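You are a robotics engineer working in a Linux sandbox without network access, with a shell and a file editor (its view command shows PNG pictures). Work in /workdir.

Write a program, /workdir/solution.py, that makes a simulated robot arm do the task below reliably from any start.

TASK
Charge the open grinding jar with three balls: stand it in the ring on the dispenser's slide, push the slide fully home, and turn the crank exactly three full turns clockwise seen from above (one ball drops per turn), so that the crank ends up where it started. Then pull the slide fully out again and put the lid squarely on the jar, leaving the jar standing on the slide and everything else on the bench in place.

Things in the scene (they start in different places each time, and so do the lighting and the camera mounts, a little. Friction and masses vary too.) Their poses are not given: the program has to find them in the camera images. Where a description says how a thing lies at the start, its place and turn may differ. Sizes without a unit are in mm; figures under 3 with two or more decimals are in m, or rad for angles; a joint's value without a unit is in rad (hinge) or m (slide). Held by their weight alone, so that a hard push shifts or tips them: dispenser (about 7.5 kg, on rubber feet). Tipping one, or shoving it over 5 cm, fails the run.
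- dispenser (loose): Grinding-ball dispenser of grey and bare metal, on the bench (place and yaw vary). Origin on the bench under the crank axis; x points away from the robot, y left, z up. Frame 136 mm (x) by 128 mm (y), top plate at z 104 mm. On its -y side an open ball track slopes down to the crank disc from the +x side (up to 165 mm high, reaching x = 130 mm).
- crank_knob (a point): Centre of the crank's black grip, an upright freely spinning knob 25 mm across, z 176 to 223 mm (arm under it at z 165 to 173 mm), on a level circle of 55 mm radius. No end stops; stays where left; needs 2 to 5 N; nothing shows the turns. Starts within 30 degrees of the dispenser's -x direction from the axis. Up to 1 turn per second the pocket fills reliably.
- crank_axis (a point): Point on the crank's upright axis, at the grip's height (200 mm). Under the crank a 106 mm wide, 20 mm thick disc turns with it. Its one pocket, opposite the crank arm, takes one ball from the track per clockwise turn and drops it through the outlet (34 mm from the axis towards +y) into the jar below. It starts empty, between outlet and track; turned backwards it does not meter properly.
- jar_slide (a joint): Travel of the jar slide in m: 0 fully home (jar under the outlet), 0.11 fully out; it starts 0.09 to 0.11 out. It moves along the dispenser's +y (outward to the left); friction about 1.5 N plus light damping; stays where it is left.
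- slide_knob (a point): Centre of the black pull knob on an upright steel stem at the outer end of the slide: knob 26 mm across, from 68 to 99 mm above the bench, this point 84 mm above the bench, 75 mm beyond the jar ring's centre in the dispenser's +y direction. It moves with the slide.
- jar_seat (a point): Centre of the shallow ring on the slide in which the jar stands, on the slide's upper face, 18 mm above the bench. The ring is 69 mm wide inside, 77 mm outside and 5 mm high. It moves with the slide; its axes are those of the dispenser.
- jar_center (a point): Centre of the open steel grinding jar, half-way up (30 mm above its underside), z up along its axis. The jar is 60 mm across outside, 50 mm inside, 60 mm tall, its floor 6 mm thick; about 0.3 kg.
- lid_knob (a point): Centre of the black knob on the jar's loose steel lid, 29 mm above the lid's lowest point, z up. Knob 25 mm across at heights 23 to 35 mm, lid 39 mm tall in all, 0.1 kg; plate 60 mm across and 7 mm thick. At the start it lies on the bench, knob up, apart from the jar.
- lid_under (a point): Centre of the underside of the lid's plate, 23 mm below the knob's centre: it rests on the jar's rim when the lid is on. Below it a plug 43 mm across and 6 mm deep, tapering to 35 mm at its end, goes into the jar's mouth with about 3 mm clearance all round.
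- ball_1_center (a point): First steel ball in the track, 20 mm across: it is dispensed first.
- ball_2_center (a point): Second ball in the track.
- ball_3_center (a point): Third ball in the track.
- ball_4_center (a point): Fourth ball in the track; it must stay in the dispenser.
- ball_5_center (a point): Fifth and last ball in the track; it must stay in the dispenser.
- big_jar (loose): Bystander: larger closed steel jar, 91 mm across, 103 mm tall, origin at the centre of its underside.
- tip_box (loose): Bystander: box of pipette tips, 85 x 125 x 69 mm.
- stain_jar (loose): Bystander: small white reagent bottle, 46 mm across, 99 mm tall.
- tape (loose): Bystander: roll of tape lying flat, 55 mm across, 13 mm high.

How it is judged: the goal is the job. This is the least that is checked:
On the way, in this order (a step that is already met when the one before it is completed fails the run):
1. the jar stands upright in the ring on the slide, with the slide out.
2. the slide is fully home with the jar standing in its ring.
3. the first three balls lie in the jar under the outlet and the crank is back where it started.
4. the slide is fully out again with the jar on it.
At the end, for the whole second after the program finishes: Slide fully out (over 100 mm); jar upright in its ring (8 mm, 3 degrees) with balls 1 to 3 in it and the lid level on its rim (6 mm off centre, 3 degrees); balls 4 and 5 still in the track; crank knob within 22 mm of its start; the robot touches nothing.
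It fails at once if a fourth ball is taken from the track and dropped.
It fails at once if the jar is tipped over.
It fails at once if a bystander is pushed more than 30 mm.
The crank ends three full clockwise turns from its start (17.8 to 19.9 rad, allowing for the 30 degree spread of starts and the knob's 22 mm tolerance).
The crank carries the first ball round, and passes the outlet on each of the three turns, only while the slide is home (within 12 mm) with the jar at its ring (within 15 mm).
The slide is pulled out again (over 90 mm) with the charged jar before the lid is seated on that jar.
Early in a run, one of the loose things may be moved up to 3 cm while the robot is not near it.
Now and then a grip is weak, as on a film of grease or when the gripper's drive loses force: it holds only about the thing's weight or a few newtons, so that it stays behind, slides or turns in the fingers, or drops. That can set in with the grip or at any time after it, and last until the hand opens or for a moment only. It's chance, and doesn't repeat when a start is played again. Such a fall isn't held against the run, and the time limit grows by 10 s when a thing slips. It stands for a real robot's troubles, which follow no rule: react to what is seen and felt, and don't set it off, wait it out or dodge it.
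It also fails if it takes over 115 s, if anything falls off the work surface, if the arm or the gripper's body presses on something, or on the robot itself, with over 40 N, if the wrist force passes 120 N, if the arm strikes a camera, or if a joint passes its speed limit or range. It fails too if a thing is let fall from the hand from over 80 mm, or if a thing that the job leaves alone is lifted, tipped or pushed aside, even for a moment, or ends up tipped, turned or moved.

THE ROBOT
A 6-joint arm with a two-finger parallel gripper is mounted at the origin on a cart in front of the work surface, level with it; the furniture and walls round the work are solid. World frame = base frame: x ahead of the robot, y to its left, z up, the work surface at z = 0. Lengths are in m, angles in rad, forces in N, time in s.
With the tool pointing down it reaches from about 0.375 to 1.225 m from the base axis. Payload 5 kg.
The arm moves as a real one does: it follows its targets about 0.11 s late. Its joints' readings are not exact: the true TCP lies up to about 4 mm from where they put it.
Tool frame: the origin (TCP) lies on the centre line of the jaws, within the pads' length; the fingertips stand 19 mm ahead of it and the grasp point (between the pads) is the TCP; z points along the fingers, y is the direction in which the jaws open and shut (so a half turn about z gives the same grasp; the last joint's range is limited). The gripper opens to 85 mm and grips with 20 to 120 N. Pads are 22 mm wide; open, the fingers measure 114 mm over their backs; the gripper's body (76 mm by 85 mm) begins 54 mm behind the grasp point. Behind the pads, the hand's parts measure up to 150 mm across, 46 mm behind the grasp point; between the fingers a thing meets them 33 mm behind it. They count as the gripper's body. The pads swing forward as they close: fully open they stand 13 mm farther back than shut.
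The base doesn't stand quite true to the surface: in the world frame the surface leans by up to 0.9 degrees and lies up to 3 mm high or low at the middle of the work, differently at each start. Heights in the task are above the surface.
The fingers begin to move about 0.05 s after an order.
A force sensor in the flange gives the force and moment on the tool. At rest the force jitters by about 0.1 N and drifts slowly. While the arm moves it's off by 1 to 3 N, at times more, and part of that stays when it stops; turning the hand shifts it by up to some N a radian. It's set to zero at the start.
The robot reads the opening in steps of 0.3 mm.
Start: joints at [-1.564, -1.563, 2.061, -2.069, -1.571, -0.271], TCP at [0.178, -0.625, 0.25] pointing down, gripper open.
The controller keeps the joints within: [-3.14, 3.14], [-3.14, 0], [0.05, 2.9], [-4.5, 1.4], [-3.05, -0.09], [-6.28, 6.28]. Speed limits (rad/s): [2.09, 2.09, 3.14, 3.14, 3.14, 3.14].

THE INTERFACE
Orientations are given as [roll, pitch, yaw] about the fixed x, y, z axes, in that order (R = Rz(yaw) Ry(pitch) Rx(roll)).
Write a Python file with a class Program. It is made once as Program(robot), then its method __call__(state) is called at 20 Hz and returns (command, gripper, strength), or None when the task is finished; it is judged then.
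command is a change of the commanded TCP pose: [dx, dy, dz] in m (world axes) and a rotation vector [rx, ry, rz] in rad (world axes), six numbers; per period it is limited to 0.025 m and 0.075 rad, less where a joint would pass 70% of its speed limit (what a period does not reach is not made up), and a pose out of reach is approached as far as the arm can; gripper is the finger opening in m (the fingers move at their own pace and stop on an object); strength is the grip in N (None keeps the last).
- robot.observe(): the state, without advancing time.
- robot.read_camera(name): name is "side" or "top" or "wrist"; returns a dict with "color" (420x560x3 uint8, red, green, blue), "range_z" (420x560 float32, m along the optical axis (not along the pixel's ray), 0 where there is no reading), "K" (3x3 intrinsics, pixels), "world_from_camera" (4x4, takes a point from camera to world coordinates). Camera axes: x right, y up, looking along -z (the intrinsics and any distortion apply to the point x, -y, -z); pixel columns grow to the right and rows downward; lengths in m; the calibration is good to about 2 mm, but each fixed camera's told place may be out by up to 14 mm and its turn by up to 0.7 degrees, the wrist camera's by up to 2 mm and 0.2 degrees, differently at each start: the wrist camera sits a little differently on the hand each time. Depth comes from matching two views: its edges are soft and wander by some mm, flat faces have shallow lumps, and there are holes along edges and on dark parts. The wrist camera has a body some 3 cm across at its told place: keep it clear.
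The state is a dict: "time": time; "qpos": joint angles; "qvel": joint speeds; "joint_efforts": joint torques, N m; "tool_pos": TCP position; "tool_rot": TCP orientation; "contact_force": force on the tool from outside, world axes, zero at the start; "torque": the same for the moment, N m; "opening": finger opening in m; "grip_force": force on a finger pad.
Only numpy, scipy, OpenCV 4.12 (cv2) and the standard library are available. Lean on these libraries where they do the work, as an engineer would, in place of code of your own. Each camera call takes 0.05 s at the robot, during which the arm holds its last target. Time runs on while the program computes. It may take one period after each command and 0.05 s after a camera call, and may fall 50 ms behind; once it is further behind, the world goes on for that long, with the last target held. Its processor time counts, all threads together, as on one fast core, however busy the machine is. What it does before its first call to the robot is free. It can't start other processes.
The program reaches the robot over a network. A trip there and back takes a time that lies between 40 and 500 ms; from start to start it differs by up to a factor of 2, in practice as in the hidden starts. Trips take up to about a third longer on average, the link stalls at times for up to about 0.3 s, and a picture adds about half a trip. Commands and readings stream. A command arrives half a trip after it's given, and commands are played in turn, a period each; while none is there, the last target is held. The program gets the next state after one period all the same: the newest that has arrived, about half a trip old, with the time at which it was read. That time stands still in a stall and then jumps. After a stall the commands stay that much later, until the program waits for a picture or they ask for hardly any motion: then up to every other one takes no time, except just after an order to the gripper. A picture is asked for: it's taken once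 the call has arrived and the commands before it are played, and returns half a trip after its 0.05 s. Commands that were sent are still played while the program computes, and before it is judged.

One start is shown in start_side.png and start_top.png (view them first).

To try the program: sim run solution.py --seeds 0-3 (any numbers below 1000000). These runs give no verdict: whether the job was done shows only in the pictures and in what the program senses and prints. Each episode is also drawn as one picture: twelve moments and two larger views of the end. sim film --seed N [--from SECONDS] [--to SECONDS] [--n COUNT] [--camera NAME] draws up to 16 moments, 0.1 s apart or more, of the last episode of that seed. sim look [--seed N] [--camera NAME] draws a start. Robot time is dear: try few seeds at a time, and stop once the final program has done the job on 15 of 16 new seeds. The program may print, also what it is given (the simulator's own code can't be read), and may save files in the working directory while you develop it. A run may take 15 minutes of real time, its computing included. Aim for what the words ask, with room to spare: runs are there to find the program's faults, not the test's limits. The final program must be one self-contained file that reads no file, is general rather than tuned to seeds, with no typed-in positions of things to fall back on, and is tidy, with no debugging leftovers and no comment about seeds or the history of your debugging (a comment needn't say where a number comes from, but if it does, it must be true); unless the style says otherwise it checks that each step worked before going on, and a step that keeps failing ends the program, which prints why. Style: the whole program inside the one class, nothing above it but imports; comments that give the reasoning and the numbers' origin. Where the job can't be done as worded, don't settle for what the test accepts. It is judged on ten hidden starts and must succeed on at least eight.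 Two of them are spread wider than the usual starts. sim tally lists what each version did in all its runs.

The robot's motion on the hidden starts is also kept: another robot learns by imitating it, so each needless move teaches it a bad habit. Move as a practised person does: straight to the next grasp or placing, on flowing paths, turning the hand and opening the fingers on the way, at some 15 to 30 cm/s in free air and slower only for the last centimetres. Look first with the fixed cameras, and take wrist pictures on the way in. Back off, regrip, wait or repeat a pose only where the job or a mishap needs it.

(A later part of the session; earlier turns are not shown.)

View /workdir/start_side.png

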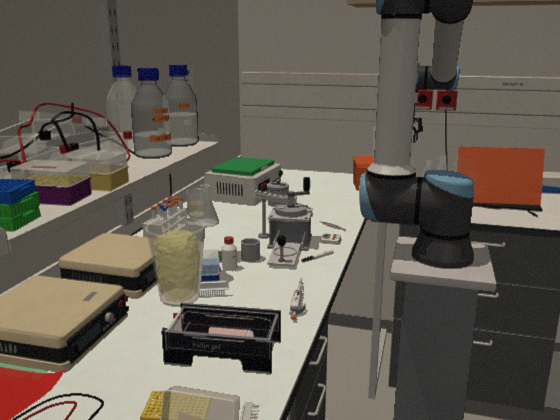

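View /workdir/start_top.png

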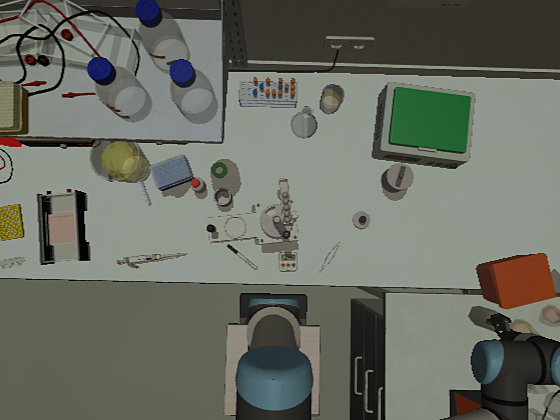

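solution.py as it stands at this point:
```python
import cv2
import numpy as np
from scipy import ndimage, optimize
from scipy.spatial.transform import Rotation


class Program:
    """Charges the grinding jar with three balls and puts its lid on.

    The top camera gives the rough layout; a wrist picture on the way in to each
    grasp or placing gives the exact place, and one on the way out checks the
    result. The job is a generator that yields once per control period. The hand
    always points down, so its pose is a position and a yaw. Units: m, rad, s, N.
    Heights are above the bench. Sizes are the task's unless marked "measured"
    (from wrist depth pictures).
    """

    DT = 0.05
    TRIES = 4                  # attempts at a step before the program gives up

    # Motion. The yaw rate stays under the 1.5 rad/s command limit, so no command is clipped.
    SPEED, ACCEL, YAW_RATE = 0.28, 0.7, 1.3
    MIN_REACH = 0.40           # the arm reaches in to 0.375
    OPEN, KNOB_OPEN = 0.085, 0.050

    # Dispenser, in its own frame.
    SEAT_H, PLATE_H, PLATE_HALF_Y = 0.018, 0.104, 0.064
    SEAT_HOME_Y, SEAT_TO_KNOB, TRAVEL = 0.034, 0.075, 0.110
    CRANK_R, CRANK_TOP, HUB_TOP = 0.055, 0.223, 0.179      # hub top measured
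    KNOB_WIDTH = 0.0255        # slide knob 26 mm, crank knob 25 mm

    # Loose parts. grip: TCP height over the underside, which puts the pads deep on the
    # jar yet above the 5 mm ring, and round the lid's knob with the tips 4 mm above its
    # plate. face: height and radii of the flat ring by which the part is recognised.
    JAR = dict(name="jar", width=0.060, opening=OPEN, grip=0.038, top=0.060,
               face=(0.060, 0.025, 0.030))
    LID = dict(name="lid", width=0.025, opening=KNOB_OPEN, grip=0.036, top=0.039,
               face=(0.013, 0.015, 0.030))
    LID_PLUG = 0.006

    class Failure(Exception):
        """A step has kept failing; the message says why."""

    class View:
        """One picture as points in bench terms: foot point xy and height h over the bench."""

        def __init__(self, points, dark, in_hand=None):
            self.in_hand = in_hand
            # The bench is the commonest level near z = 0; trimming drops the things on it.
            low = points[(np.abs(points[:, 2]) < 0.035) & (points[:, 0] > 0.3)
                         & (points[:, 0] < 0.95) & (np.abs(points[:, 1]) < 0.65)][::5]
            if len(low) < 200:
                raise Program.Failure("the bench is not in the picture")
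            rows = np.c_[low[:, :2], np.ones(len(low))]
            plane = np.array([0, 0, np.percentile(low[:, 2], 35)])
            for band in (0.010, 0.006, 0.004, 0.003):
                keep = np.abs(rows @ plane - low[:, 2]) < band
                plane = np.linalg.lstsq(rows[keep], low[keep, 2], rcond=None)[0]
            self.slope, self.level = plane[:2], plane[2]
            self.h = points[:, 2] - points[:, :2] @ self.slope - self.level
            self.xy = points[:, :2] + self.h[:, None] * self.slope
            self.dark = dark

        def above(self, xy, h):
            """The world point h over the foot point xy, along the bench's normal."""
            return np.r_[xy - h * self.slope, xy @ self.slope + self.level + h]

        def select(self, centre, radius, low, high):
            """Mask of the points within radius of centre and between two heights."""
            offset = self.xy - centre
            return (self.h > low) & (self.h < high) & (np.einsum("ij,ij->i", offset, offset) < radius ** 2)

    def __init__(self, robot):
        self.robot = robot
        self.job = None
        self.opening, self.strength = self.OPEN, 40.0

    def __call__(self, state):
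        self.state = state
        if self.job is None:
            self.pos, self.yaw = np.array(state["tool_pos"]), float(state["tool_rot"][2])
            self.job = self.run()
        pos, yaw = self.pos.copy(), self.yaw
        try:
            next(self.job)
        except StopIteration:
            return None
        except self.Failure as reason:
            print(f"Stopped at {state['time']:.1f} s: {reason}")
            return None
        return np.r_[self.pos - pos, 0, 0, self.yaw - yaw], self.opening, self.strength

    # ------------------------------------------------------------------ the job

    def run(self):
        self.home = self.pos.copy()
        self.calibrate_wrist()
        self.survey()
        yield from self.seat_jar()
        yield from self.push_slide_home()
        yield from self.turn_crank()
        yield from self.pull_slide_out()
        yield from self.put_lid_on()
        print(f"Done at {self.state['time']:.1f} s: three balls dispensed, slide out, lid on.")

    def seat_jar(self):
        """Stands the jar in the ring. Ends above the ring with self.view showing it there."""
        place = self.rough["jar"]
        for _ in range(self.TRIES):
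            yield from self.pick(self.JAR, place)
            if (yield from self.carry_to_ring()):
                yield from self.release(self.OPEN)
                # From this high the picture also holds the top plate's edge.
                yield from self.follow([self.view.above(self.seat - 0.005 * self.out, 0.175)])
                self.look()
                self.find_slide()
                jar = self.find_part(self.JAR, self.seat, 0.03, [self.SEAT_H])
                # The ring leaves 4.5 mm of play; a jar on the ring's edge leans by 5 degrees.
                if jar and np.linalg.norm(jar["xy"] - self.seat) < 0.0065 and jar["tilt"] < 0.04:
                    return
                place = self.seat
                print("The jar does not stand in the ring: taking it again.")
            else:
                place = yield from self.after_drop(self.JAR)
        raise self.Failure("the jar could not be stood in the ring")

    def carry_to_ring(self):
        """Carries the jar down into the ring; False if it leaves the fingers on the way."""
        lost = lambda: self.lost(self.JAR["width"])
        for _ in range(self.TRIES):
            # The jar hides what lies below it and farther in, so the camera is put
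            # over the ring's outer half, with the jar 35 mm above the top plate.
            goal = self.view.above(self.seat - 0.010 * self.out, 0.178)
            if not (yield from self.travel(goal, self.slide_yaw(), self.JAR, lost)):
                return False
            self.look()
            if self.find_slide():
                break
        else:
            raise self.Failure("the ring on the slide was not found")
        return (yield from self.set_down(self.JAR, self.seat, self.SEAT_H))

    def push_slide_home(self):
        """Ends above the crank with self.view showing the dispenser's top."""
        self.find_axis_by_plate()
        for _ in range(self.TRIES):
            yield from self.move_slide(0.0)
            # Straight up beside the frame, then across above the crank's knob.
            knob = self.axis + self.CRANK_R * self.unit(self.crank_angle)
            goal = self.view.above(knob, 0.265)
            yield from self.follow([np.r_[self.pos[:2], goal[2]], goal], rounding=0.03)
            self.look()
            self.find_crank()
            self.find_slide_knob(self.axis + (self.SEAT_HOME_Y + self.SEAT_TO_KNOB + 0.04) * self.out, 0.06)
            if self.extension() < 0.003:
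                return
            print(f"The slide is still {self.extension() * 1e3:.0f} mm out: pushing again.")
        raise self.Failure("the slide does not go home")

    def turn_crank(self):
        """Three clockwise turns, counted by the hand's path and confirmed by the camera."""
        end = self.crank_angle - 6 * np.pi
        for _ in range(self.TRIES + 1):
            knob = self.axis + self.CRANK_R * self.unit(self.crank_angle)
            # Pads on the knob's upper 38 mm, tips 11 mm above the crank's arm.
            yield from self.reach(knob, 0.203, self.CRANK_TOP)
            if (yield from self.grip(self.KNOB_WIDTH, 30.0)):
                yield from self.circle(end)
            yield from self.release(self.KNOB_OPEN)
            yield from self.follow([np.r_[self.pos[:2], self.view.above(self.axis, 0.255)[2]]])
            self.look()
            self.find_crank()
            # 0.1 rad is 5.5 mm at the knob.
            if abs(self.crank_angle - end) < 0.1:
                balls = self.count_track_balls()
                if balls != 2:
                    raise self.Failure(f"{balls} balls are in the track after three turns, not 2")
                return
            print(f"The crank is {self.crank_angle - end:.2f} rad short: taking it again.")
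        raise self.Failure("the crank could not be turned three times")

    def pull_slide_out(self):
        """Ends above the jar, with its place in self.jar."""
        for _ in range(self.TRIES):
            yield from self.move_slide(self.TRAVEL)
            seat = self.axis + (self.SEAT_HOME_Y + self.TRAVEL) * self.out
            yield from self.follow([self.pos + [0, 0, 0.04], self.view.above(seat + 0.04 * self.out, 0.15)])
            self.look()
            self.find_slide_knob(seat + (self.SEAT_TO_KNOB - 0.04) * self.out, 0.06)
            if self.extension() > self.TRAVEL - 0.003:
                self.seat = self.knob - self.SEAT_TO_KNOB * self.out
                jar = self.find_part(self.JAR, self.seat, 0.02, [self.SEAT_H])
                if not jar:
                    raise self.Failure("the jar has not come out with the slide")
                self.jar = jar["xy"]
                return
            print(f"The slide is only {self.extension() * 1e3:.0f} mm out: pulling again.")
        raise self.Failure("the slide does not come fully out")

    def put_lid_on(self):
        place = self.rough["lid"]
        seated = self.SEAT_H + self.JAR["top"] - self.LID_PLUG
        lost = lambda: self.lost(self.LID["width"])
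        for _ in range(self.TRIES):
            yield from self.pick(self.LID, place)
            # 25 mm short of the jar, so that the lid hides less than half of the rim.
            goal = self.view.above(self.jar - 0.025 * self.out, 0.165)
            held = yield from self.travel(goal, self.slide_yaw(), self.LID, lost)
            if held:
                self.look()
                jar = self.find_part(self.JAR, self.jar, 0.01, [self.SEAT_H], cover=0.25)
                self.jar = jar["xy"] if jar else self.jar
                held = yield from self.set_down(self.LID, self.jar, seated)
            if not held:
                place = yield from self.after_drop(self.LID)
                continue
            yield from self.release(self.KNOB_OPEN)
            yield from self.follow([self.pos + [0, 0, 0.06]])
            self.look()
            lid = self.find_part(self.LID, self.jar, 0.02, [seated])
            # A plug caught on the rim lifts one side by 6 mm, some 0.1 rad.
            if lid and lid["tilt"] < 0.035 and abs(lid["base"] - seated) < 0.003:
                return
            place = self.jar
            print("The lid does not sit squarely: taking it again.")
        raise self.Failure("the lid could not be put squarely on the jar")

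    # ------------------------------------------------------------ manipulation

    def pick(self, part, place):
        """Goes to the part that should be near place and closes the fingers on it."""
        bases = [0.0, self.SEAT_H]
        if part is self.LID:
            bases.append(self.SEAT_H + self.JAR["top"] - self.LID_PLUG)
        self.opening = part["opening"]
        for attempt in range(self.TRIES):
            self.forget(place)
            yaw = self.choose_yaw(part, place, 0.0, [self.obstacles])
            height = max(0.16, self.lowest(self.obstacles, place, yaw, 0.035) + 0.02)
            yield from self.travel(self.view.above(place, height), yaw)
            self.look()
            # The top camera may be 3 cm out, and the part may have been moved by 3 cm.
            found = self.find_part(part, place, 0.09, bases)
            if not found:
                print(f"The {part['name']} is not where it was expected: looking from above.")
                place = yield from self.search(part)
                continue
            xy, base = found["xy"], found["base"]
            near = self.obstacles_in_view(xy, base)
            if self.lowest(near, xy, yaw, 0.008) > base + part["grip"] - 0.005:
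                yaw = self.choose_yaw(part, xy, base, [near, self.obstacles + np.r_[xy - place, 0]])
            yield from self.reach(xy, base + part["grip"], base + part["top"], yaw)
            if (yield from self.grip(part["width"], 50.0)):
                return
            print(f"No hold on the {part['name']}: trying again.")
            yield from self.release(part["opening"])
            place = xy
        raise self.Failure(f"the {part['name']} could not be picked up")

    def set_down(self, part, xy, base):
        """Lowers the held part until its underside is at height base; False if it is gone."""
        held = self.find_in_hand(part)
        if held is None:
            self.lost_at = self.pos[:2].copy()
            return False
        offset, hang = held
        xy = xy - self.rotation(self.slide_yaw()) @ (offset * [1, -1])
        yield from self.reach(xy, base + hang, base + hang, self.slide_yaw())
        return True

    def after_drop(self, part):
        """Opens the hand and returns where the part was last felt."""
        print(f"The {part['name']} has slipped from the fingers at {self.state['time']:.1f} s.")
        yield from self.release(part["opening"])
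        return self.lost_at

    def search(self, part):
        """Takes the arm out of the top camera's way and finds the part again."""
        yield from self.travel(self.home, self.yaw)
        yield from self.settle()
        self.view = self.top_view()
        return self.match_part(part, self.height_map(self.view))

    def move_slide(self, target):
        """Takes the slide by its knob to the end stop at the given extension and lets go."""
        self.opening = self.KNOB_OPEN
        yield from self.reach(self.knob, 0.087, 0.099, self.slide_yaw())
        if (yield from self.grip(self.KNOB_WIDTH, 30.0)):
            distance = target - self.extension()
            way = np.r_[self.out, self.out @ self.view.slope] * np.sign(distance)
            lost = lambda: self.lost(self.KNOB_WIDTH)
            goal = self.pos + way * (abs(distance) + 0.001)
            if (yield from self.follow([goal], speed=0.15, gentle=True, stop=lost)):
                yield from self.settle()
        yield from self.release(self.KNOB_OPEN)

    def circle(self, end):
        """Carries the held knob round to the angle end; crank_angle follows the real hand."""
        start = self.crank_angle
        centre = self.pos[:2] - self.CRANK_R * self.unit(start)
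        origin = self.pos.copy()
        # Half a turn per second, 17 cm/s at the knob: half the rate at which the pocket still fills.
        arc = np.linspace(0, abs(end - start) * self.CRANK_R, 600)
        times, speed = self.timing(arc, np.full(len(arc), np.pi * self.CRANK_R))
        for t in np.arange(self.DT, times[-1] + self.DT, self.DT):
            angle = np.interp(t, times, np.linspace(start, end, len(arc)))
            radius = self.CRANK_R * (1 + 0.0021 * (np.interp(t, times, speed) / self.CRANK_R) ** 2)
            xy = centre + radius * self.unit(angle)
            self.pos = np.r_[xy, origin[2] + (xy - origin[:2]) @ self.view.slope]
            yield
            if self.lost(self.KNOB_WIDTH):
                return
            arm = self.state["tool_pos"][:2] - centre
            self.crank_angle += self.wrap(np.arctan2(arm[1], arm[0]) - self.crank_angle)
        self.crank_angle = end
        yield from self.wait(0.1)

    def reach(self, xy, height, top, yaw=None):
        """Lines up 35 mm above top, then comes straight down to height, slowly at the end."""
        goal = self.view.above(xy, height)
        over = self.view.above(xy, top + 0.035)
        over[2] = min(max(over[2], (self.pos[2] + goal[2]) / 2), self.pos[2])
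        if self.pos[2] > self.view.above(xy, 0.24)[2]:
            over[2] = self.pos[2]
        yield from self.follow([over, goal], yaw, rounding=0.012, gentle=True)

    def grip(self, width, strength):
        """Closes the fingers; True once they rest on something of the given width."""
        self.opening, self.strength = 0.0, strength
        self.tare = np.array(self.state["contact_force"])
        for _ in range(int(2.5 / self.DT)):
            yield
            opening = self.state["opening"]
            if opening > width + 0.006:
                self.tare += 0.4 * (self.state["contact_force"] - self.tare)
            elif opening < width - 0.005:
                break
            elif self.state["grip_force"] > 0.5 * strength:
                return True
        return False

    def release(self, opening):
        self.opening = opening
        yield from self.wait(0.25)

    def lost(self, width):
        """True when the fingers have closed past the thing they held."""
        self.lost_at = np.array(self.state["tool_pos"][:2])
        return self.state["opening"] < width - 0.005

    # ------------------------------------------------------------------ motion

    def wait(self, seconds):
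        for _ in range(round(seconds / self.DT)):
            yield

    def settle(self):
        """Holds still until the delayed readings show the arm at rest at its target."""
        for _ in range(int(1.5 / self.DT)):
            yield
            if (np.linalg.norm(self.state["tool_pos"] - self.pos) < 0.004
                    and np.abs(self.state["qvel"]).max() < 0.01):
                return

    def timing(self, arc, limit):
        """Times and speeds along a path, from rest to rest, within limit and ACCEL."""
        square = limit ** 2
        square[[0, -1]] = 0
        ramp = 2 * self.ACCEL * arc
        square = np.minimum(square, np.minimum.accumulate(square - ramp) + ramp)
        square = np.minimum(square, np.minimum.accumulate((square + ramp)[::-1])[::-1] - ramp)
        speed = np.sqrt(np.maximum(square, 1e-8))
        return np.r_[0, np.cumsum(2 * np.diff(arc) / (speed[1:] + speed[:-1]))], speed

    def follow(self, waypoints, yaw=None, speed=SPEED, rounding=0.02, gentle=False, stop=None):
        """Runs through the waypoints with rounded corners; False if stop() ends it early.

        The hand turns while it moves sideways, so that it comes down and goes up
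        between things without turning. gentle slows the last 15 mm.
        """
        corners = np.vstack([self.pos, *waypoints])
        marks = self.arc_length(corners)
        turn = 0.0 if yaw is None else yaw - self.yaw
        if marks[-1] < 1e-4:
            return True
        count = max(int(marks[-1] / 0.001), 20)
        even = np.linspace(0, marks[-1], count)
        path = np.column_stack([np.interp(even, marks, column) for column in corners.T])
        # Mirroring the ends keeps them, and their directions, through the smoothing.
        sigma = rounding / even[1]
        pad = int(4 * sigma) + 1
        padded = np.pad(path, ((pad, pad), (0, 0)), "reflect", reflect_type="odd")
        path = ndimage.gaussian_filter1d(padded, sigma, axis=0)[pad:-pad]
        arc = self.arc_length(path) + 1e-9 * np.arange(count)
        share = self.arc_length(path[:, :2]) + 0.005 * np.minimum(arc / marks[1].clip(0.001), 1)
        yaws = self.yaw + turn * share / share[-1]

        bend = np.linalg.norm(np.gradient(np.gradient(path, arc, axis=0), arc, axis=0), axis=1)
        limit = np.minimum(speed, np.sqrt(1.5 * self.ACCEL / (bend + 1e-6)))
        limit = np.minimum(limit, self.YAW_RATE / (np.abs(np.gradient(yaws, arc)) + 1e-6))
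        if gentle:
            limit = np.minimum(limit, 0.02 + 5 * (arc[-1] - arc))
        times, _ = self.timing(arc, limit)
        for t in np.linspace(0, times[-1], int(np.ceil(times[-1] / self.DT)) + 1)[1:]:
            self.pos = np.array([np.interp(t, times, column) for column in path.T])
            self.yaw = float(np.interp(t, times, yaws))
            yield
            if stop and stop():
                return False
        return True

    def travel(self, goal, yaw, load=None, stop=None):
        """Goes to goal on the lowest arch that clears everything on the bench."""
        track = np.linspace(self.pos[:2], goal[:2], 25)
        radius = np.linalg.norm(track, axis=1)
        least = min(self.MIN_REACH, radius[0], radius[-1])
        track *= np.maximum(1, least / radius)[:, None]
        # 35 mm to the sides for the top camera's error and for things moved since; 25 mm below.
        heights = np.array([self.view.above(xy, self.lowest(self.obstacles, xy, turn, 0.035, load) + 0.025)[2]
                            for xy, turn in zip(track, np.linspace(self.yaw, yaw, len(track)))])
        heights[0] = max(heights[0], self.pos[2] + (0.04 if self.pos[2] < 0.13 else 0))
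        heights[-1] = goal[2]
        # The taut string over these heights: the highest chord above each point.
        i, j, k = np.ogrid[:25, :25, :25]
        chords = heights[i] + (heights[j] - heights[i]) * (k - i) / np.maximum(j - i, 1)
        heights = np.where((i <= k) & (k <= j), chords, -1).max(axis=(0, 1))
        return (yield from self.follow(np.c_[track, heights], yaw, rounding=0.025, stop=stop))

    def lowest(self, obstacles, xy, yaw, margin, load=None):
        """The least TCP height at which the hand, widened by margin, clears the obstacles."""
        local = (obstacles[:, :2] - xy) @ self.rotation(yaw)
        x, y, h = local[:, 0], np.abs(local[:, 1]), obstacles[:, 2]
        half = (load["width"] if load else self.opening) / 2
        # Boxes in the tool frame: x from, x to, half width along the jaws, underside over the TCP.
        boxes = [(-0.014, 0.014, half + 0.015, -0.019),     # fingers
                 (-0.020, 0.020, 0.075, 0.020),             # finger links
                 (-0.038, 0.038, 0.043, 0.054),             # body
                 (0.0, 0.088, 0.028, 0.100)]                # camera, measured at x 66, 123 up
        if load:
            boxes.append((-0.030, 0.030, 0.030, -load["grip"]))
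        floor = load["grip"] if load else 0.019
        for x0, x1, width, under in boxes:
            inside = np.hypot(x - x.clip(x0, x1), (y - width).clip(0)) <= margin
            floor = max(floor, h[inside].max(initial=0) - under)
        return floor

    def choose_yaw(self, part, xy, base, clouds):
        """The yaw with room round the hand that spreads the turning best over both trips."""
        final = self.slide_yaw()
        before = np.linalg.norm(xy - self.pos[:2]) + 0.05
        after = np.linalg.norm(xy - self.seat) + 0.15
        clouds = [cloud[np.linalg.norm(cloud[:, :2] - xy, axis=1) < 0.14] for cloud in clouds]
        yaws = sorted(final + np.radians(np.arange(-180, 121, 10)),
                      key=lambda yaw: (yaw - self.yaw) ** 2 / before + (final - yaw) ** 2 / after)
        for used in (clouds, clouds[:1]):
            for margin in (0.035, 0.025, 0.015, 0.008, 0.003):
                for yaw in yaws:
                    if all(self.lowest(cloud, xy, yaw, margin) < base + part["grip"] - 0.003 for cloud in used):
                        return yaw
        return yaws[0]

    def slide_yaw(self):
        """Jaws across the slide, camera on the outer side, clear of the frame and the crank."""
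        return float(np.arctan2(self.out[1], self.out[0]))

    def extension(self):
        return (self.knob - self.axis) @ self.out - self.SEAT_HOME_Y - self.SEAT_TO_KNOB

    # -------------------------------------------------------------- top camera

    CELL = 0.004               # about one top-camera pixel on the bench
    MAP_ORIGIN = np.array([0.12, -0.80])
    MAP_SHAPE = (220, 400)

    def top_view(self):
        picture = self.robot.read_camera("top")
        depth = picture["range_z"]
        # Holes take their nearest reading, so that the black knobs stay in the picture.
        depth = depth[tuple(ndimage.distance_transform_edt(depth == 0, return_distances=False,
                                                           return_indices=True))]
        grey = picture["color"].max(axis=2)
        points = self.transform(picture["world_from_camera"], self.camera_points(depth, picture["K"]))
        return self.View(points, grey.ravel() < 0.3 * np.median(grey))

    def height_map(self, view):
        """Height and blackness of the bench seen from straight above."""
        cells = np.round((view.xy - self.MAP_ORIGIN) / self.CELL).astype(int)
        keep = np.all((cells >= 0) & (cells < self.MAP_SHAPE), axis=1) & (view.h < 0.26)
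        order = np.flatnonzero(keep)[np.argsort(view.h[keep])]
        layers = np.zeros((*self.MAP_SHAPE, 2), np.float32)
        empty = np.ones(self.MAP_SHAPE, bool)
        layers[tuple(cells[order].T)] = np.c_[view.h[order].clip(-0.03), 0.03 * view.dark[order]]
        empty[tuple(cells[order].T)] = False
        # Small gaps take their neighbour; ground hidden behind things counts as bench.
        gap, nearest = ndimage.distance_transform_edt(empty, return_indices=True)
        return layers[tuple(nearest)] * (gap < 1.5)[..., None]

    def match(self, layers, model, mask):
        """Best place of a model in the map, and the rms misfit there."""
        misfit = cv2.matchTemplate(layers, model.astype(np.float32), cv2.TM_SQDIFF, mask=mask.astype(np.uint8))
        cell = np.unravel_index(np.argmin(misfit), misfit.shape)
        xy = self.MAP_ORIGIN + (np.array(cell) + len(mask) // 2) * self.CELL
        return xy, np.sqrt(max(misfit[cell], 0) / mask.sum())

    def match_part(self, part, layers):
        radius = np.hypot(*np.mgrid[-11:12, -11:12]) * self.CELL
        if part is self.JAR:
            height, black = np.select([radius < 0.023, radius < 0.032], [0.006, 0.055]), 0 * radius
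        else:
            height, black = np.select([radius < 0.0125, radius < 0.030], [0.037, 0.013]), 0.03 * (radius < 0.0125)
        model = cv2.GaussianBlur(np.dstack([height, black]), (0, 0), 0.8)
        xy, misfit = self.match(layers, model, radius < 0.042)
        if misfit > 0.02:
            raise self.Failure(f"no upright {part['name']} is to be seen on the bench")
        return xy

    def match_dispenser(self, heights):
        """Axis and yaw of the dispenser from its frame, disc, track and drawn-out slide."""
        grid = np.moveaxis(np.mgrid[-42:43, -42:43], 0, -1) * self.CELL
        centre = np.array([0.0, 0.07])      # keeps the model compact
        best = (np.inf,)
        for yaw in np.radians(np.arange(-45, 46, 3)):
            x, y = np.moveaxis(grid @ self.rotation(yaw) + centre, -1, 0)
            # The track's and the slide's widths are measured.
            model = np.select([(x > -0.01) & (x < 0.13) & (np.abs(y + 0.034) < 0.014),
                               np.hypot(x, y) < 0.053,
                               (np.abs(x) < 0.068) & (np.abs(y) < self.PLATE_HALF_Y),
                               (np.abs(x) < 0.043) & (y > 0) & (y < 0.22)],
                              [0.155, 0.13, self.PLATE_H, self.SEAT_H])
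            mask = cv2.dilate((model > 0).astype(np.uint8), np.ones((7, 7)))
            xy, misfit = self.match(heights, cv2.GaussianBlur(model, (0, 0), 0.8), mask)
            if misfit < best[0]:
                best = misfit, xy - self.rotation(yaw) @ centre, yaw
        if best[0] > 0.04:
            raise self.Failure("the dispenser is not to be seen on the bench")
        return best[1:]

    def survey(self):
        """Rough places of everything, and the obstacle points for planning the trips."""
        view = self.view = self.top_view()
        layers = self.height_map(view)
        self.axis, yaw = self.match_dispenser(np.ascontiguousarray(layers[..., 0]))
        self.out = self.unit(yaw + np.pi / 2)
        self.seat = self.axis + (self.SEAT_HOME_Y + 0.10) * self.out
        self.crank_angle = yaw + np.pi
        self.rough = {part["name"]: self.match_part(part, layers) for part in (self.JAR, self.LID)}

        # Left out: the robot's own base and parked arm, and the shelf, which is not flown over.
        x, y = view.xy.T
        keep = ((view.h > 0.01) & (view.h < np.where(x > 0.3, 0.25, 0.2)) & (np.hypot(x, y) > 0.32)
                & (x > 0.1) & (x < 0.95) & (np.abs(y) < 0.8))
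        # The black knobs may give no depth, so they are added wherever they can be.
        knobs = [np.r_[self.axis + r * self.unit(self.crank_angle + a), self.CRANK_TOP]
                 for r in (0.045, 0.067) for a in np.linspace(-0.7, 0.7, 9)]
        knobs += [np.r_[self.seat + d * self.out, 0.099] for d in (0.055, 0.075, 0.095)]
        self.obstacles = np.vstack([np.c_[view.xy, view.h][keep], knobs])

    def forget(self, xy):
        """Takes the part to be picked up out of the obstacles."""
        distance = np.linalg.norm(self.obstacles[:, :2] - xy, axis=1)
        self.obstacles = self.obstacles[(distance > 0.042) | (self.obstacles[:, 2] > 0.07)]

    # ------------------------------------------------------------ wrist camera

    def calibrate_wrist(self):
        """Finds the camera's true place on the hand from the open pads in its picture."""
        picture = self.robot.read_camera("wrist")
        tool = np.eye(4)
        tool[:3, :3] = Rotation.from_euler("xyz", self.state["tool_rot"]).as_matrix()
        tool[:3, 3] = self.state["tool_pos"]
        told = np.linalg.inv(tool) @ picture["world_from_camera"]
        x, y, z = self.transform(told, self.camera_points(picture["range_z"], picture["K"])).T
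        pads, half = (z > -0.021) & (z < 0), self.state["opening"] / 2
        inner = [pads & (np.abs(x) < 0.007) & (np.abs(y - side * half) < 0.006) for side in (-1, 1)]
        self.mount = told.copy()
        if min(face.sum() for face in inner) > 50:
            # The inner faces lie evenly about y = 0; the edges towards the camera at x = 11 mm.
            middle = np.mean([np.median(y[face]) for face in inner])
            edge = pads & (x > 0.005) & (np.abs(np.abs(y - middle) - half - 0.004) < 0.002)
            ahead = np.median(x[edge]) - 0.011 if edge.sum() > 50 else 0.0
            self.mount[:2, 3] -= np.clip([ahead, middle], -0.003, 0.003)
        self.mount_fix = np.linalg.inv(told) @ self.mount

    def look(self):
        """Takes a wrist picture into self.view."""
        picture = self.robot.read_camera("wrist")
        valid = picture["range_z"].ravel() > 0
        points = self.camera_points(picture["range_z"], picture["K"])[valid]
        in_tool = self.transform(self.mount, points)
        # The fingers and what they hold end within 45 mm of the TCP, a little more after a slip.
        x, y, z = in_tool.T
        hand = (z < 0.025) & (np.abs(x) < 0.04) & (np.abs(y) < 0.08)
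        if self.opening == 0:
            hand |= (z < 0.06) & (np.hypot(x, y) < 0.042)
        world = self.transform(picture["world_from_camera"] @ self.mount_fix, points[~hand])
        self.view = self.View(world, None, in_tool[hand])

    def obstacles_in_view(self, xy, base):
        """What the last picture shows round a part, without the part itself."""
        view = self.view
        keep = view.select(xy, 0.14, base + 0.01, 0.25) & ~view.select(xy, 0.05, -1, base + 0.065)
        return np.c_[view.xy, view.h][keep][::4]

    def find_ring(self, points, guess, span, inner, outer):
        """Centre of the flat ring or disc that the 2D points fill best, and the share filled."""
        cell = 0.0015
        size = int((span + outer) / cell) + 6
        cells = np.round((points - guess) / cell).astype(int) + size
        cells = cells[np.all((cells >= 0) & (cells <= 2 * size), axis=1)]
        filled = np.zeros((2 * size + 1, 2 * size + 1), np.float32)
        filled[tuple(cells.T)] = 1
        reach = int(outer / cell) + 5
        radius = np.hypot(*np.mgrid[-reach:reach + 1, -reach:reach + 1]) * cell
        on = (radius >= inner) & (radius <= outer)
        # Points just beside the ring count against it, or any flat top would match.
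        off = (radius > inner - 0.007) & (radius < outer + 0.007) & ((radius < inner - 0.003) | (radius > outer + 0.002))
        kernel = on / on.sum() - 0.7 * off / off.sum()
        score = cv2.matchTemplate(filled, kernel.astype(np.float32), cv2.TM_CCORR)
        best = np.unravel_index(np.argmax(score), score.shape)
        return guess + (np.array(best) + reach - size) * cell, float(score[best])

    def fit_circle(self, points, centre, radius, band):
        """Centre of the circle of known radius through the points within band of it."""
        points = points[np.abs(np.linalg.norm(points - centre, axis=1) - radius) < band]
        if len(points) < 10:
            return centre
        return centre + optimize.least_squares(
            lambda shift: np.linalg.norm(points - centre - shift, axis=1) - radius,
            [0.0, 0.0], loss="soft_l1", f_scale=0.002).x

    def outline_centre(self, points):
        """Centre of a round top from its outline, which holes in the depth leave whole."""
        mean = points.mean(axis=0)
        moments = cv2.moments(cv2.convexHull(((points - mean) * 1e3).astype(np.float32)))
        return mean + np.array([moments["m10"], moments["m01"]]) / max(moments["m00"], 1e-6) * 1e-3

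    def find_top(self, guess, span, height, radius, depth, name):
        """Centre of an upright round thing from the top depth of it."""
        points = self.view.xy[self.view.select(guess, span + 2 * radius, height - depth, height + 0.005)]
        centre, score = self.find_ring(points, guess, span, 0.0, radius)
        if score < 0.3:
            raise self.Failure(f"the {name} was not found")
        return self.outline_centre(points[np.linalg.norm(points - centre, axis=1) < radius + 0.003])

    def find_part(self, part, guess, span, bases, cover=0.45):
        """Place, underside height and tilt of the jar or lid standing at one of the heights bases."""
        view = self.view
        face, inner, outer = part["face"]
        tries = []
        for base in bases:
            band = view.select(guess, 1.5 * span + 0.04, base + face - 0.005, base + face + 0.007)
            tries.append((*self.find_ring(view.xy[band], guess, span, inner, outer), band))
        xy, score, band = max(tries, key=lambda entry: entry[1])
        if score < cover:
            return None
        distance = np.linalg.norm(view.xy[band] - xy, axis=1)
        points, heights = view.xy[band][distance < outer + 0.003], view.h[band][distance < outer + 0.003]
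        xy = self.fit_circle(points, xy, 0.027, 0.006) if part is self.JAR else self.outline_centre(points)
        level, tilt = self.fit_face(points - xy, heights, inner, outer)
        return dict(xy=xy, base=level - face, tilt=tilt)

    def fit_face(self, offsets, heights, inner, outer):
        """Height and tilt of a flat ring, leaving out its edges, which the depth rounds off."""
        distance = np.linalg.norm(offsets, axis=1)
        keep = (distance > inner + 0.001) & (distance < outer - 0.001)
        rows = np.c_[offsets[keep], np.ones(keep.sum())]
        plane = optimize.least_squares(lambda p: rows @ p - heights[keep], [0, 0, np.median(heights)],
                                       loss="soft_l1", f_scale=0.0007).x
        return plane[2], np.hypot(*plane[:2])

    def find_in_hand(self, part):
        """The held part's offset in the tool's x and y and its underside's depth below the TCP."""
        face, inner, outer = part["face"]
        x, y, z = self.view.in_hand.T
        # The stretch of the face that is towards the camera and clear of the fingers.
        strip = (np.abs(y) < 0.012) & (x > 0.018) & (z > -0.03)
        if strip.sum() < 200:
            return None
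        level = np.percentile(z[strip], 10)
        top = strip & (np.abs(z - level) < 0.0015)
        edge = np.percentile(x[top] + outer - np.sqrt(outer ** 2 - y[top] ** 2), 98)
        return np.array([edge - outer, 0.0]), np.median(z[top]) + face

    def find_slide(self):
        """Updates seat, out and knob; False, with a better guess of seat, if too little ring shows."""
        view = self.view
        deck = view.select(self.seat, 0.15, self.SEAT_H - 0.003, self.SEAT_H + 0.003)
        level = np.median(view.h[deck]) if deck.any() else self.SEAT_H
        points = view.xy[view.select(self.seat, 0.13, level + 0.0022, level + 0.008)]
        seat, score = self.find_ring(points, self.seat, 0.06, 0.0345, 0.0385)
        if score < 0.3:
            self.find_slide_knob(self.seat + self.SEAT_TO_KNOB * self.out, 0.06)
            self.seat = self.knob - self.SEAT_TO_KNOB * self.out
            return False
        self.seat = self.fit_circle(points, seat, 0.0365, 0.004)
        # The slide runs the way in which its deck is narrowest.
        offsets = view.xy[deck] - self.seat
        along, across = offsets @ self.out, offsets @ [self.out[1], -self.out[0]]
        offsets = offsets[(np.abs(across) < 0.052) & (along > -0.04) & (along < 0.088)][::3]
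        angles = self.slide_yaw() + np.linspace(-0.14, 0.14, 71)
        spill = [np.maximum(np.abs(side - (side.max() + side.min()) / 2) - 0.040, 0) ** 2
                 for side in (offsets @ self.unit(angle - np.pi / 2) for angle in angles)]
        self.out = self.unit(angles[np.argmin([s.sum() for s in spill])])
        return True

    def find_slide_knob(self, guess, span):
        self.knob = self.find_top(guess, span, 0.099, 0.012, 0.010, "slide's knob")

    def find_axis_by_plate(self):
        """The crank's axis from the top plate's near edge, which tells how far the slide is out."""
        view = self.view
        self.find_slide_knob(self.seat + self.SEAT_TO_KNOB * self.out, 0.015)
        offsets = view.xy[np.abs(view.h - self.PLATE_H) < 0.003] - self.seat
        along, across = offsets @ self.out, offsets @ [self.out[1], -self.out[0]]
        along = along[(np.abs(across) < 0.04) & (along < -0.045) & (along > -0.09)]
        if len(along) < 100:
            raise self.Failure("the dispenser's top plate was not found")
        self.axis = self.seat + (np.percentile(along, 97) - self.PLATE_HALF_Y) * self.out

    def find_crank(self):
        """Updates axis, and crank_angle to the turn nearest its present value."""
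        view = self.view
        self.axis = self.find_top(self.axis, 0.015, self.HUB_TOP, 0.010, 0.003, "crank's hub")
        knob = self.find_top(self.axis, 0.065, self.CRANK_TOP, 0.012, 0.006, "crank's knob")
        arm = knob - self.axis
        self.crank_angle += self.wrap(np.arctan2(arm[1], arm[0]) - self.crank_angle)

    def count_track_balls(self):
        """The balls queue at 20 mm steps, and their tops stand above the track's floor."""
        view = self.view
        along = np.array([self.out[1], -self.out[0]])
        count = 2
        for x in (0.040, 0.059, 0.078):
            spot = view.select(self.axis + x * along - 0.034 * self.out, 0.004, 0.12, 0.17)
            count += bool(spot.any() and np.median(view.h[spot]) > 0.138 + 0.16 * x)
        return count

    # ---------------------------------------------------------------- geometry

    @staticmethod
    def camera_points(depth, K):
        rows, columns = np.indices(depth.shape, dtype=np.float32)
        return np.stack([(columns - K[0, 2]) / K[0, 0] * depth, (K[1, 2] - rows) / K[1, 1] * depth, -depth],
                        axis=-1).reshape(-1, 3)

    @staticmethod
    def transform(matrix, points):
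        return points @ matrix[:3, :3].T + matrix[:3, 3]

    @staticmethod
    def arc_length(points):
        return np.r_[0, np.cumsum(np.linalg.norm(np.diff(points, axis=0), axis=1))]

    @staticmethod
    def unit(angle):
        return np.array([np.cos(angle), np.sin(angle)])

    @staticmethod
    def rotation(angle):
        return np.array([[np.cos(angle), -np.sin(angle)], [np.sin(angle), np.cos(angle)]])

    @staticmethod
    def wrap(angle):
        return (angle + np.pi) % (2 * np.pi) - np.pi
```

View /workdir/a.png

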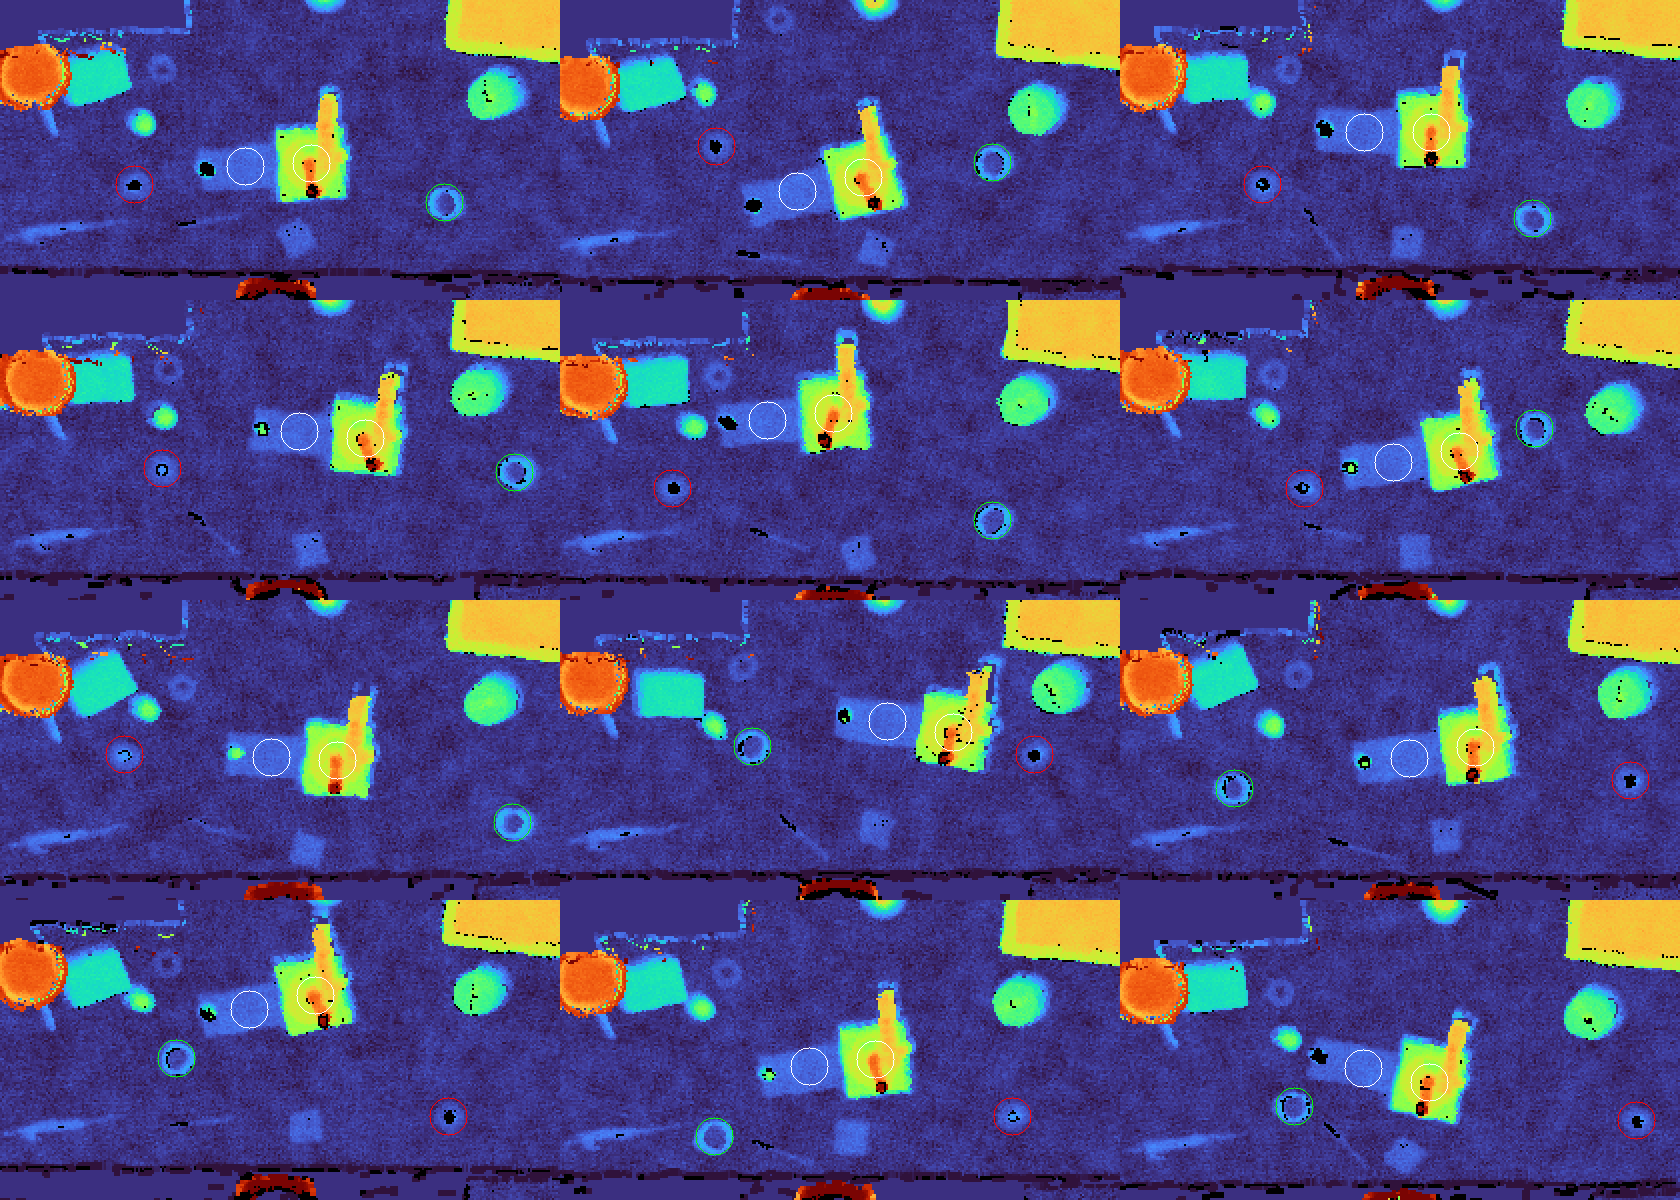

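```bash
cd /workdir; OMP_NUM_THREADS=1 OPENBLAS_NUM_THREADS=1 python3 t1.py | cut -c1-30 | grep -E "^look|^[01] "
sed -i 's/(distance > 0.042) | (self.obstacles/(distance > 0.056) | (self.obstacles/' solution.py
cat > devtail.py <<'E'


_Base = Program
class Program(_Base):
    def __init__(s, robot):
        import time
        outer = s
        class R:
            def read_camera(_, n):
                f = robot.read_camera(n)
                outer.pics.append((n, len(outer.log), outer.where(), f)); return f
        super().__init__(R()); s.log = []; s.pics = []; s.notes = []
    def where(s):
        import sys
        f = sys._getframe(); n = []
        while f: n.append(f.f_code.co_name); f = f.f_back
        return [a for a in n[::-1] if hasattr(_Base, a) and a not in ('__call__', 'run')]
    def stack(s):
        g = s.job; n = []
        while g is not None: n.append(g.gi_code.co_name); g = g.gi_yieldfrom
        return '/'.join(n[1:])
    def __call__(s, st):
        import time, pickle, os, traceback
        t = time.process_time()
        try: r = super().__call__(st)
        except Exception: traceback.print_exc(); print(traceback.format_exc()); r = None
        s.log.append(dict(st=st, pos=s.pos.copy(), yaw=s.yaw, op=s.opening, where=s.stack(), cpu=time.process_time() - t,
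                          **{k: np.copy(getattr(s, k, np.nan)) for k in ('tare', 'axis', 'seat', 'out', 'knob', 'crank_angle', 'give')}))
        if r is None:
            os.makedirs('logs', exist_ok=True); k = len(os.listdir('logs'))
            pickle.dump((s.log, s.pics, s.notes), open(f'logs/{k}.pkl', 'wb')); print('log', k)
            for n in s.notes: print(n)
        return r
    def note(s, *a):
        with np.printoptions(precision=4, suppress=True, legacy='1.25'): s.notes.append(f"{s.state['time']:.1f} " + ' '.join(str(x) for x in a))
    def find_part(s, part, *a, **k):
        r = super().find_part(part, *a, **k)
        s.note(part['name'], r and f"off {((r['xy']-a[0])*1e3).round(1)} base {r['base']*1e3:.1f} tilt {r['tilt']:.3f}", 'score', round(s.sc, 2)); return r
    def find_ring(s, *a):
        r = super().find_ring(*a); s.sc = max(r[1], s.sc if getattr(s, 'sck', None) == (id(s.view), a[3:]) else -1); s.sck = (id(s.view), a[3:]); return r
    def find_in_hand(s, part):
        r = super().find_in_hand(part); s.note('inhand', r); return r
    def find_slide(s):
        o = s.seat.copy(); r = super().find_slide(); s.note('slide', r, ((s.seat - o) * 1e3).round(1), round(np.degrees(s.slide_yaw()), 2), 'score', round(s.sc, 2)); return r
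    def find_crank(s):
        o = s.axis.copy(); r = super().find_crank(); s.note('crank', ((s.axis - o) * 1e3).round(1), round(float(s.crank_angle), 3), 'score', round(s.sc, 2)); return r
    def extension(s):
        r = super().extension(); s.note('ext', round(r * 1e3, 1)); return r
E
cat > go.sh <<'E'
cat solution.py devtail.py > dev.py; sim run dev.py --seeds $1
E
sh go.sh 0-0
```

```text
0 0.53 [ 0.512 -0.066] 3 {'jar
1 0.52 [ 0.483 -0.048] 12 {'ja
look 0 0.063
look 2 0.073
look 7 0.07
look 8 0.066
look 5 0.056
look 6 0.052
look 3 0.055
look 4 0.052
seed 0: ran (38.73 s, 0.34 s of it while the program computed)
  peaks (forces smoothed over 0.04 s; joint_speed as a share of its limit): {'wrist_N': 26.97, 'joint_speed': 0.28}
  printed:
    Done at 37.0 s: three balls dispensed, slide out, lid on.
    log 0
    2.8 jar off [-0.4  6.5] base -0.5 tilt 0.005 score 0.94
    7.4 slide True [-11.6   2.6] 93.46 score 0.72
    7.4 inhand (array([-0.0011,  0.    ]), 0.03874886962541433)
    10.0 slide True [-0.3 -0.6] 93.0 score 0.5
    10.0 jar off [-1.5  1.8] base 17.7 tilt 0.003 score 0.95
    12.0 ext 94.8
    15.2 crank [1.  0.5] 3.206 score 0.86
    15.2 ext -0.5
    24.1 crank [-0.   0.1] -15.62 score 0.92
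    27.1 ext -0.6
    29.8 ext 108.7
    29.8 jar off [-0.9  2.2] base 17.3 tilt 0.008 score 0.94
    31.1 lid off [-13.6   0.4] base -0.0 tilt 0.001 score 0.97
    34.8 jar off [ 0.6 -0.5] base 17.9 tilt 0.016 score 0.57
    34.8 inhand (array([-0.0002,  0.    ]), 0.03645945828575366)
    37.0 lid off [-0.6 -0.1] base 72.0 tilt 0.001 score 0.91
seed 0 drawn, picture: /workdir/pics/film_14_0.png
1 run
```

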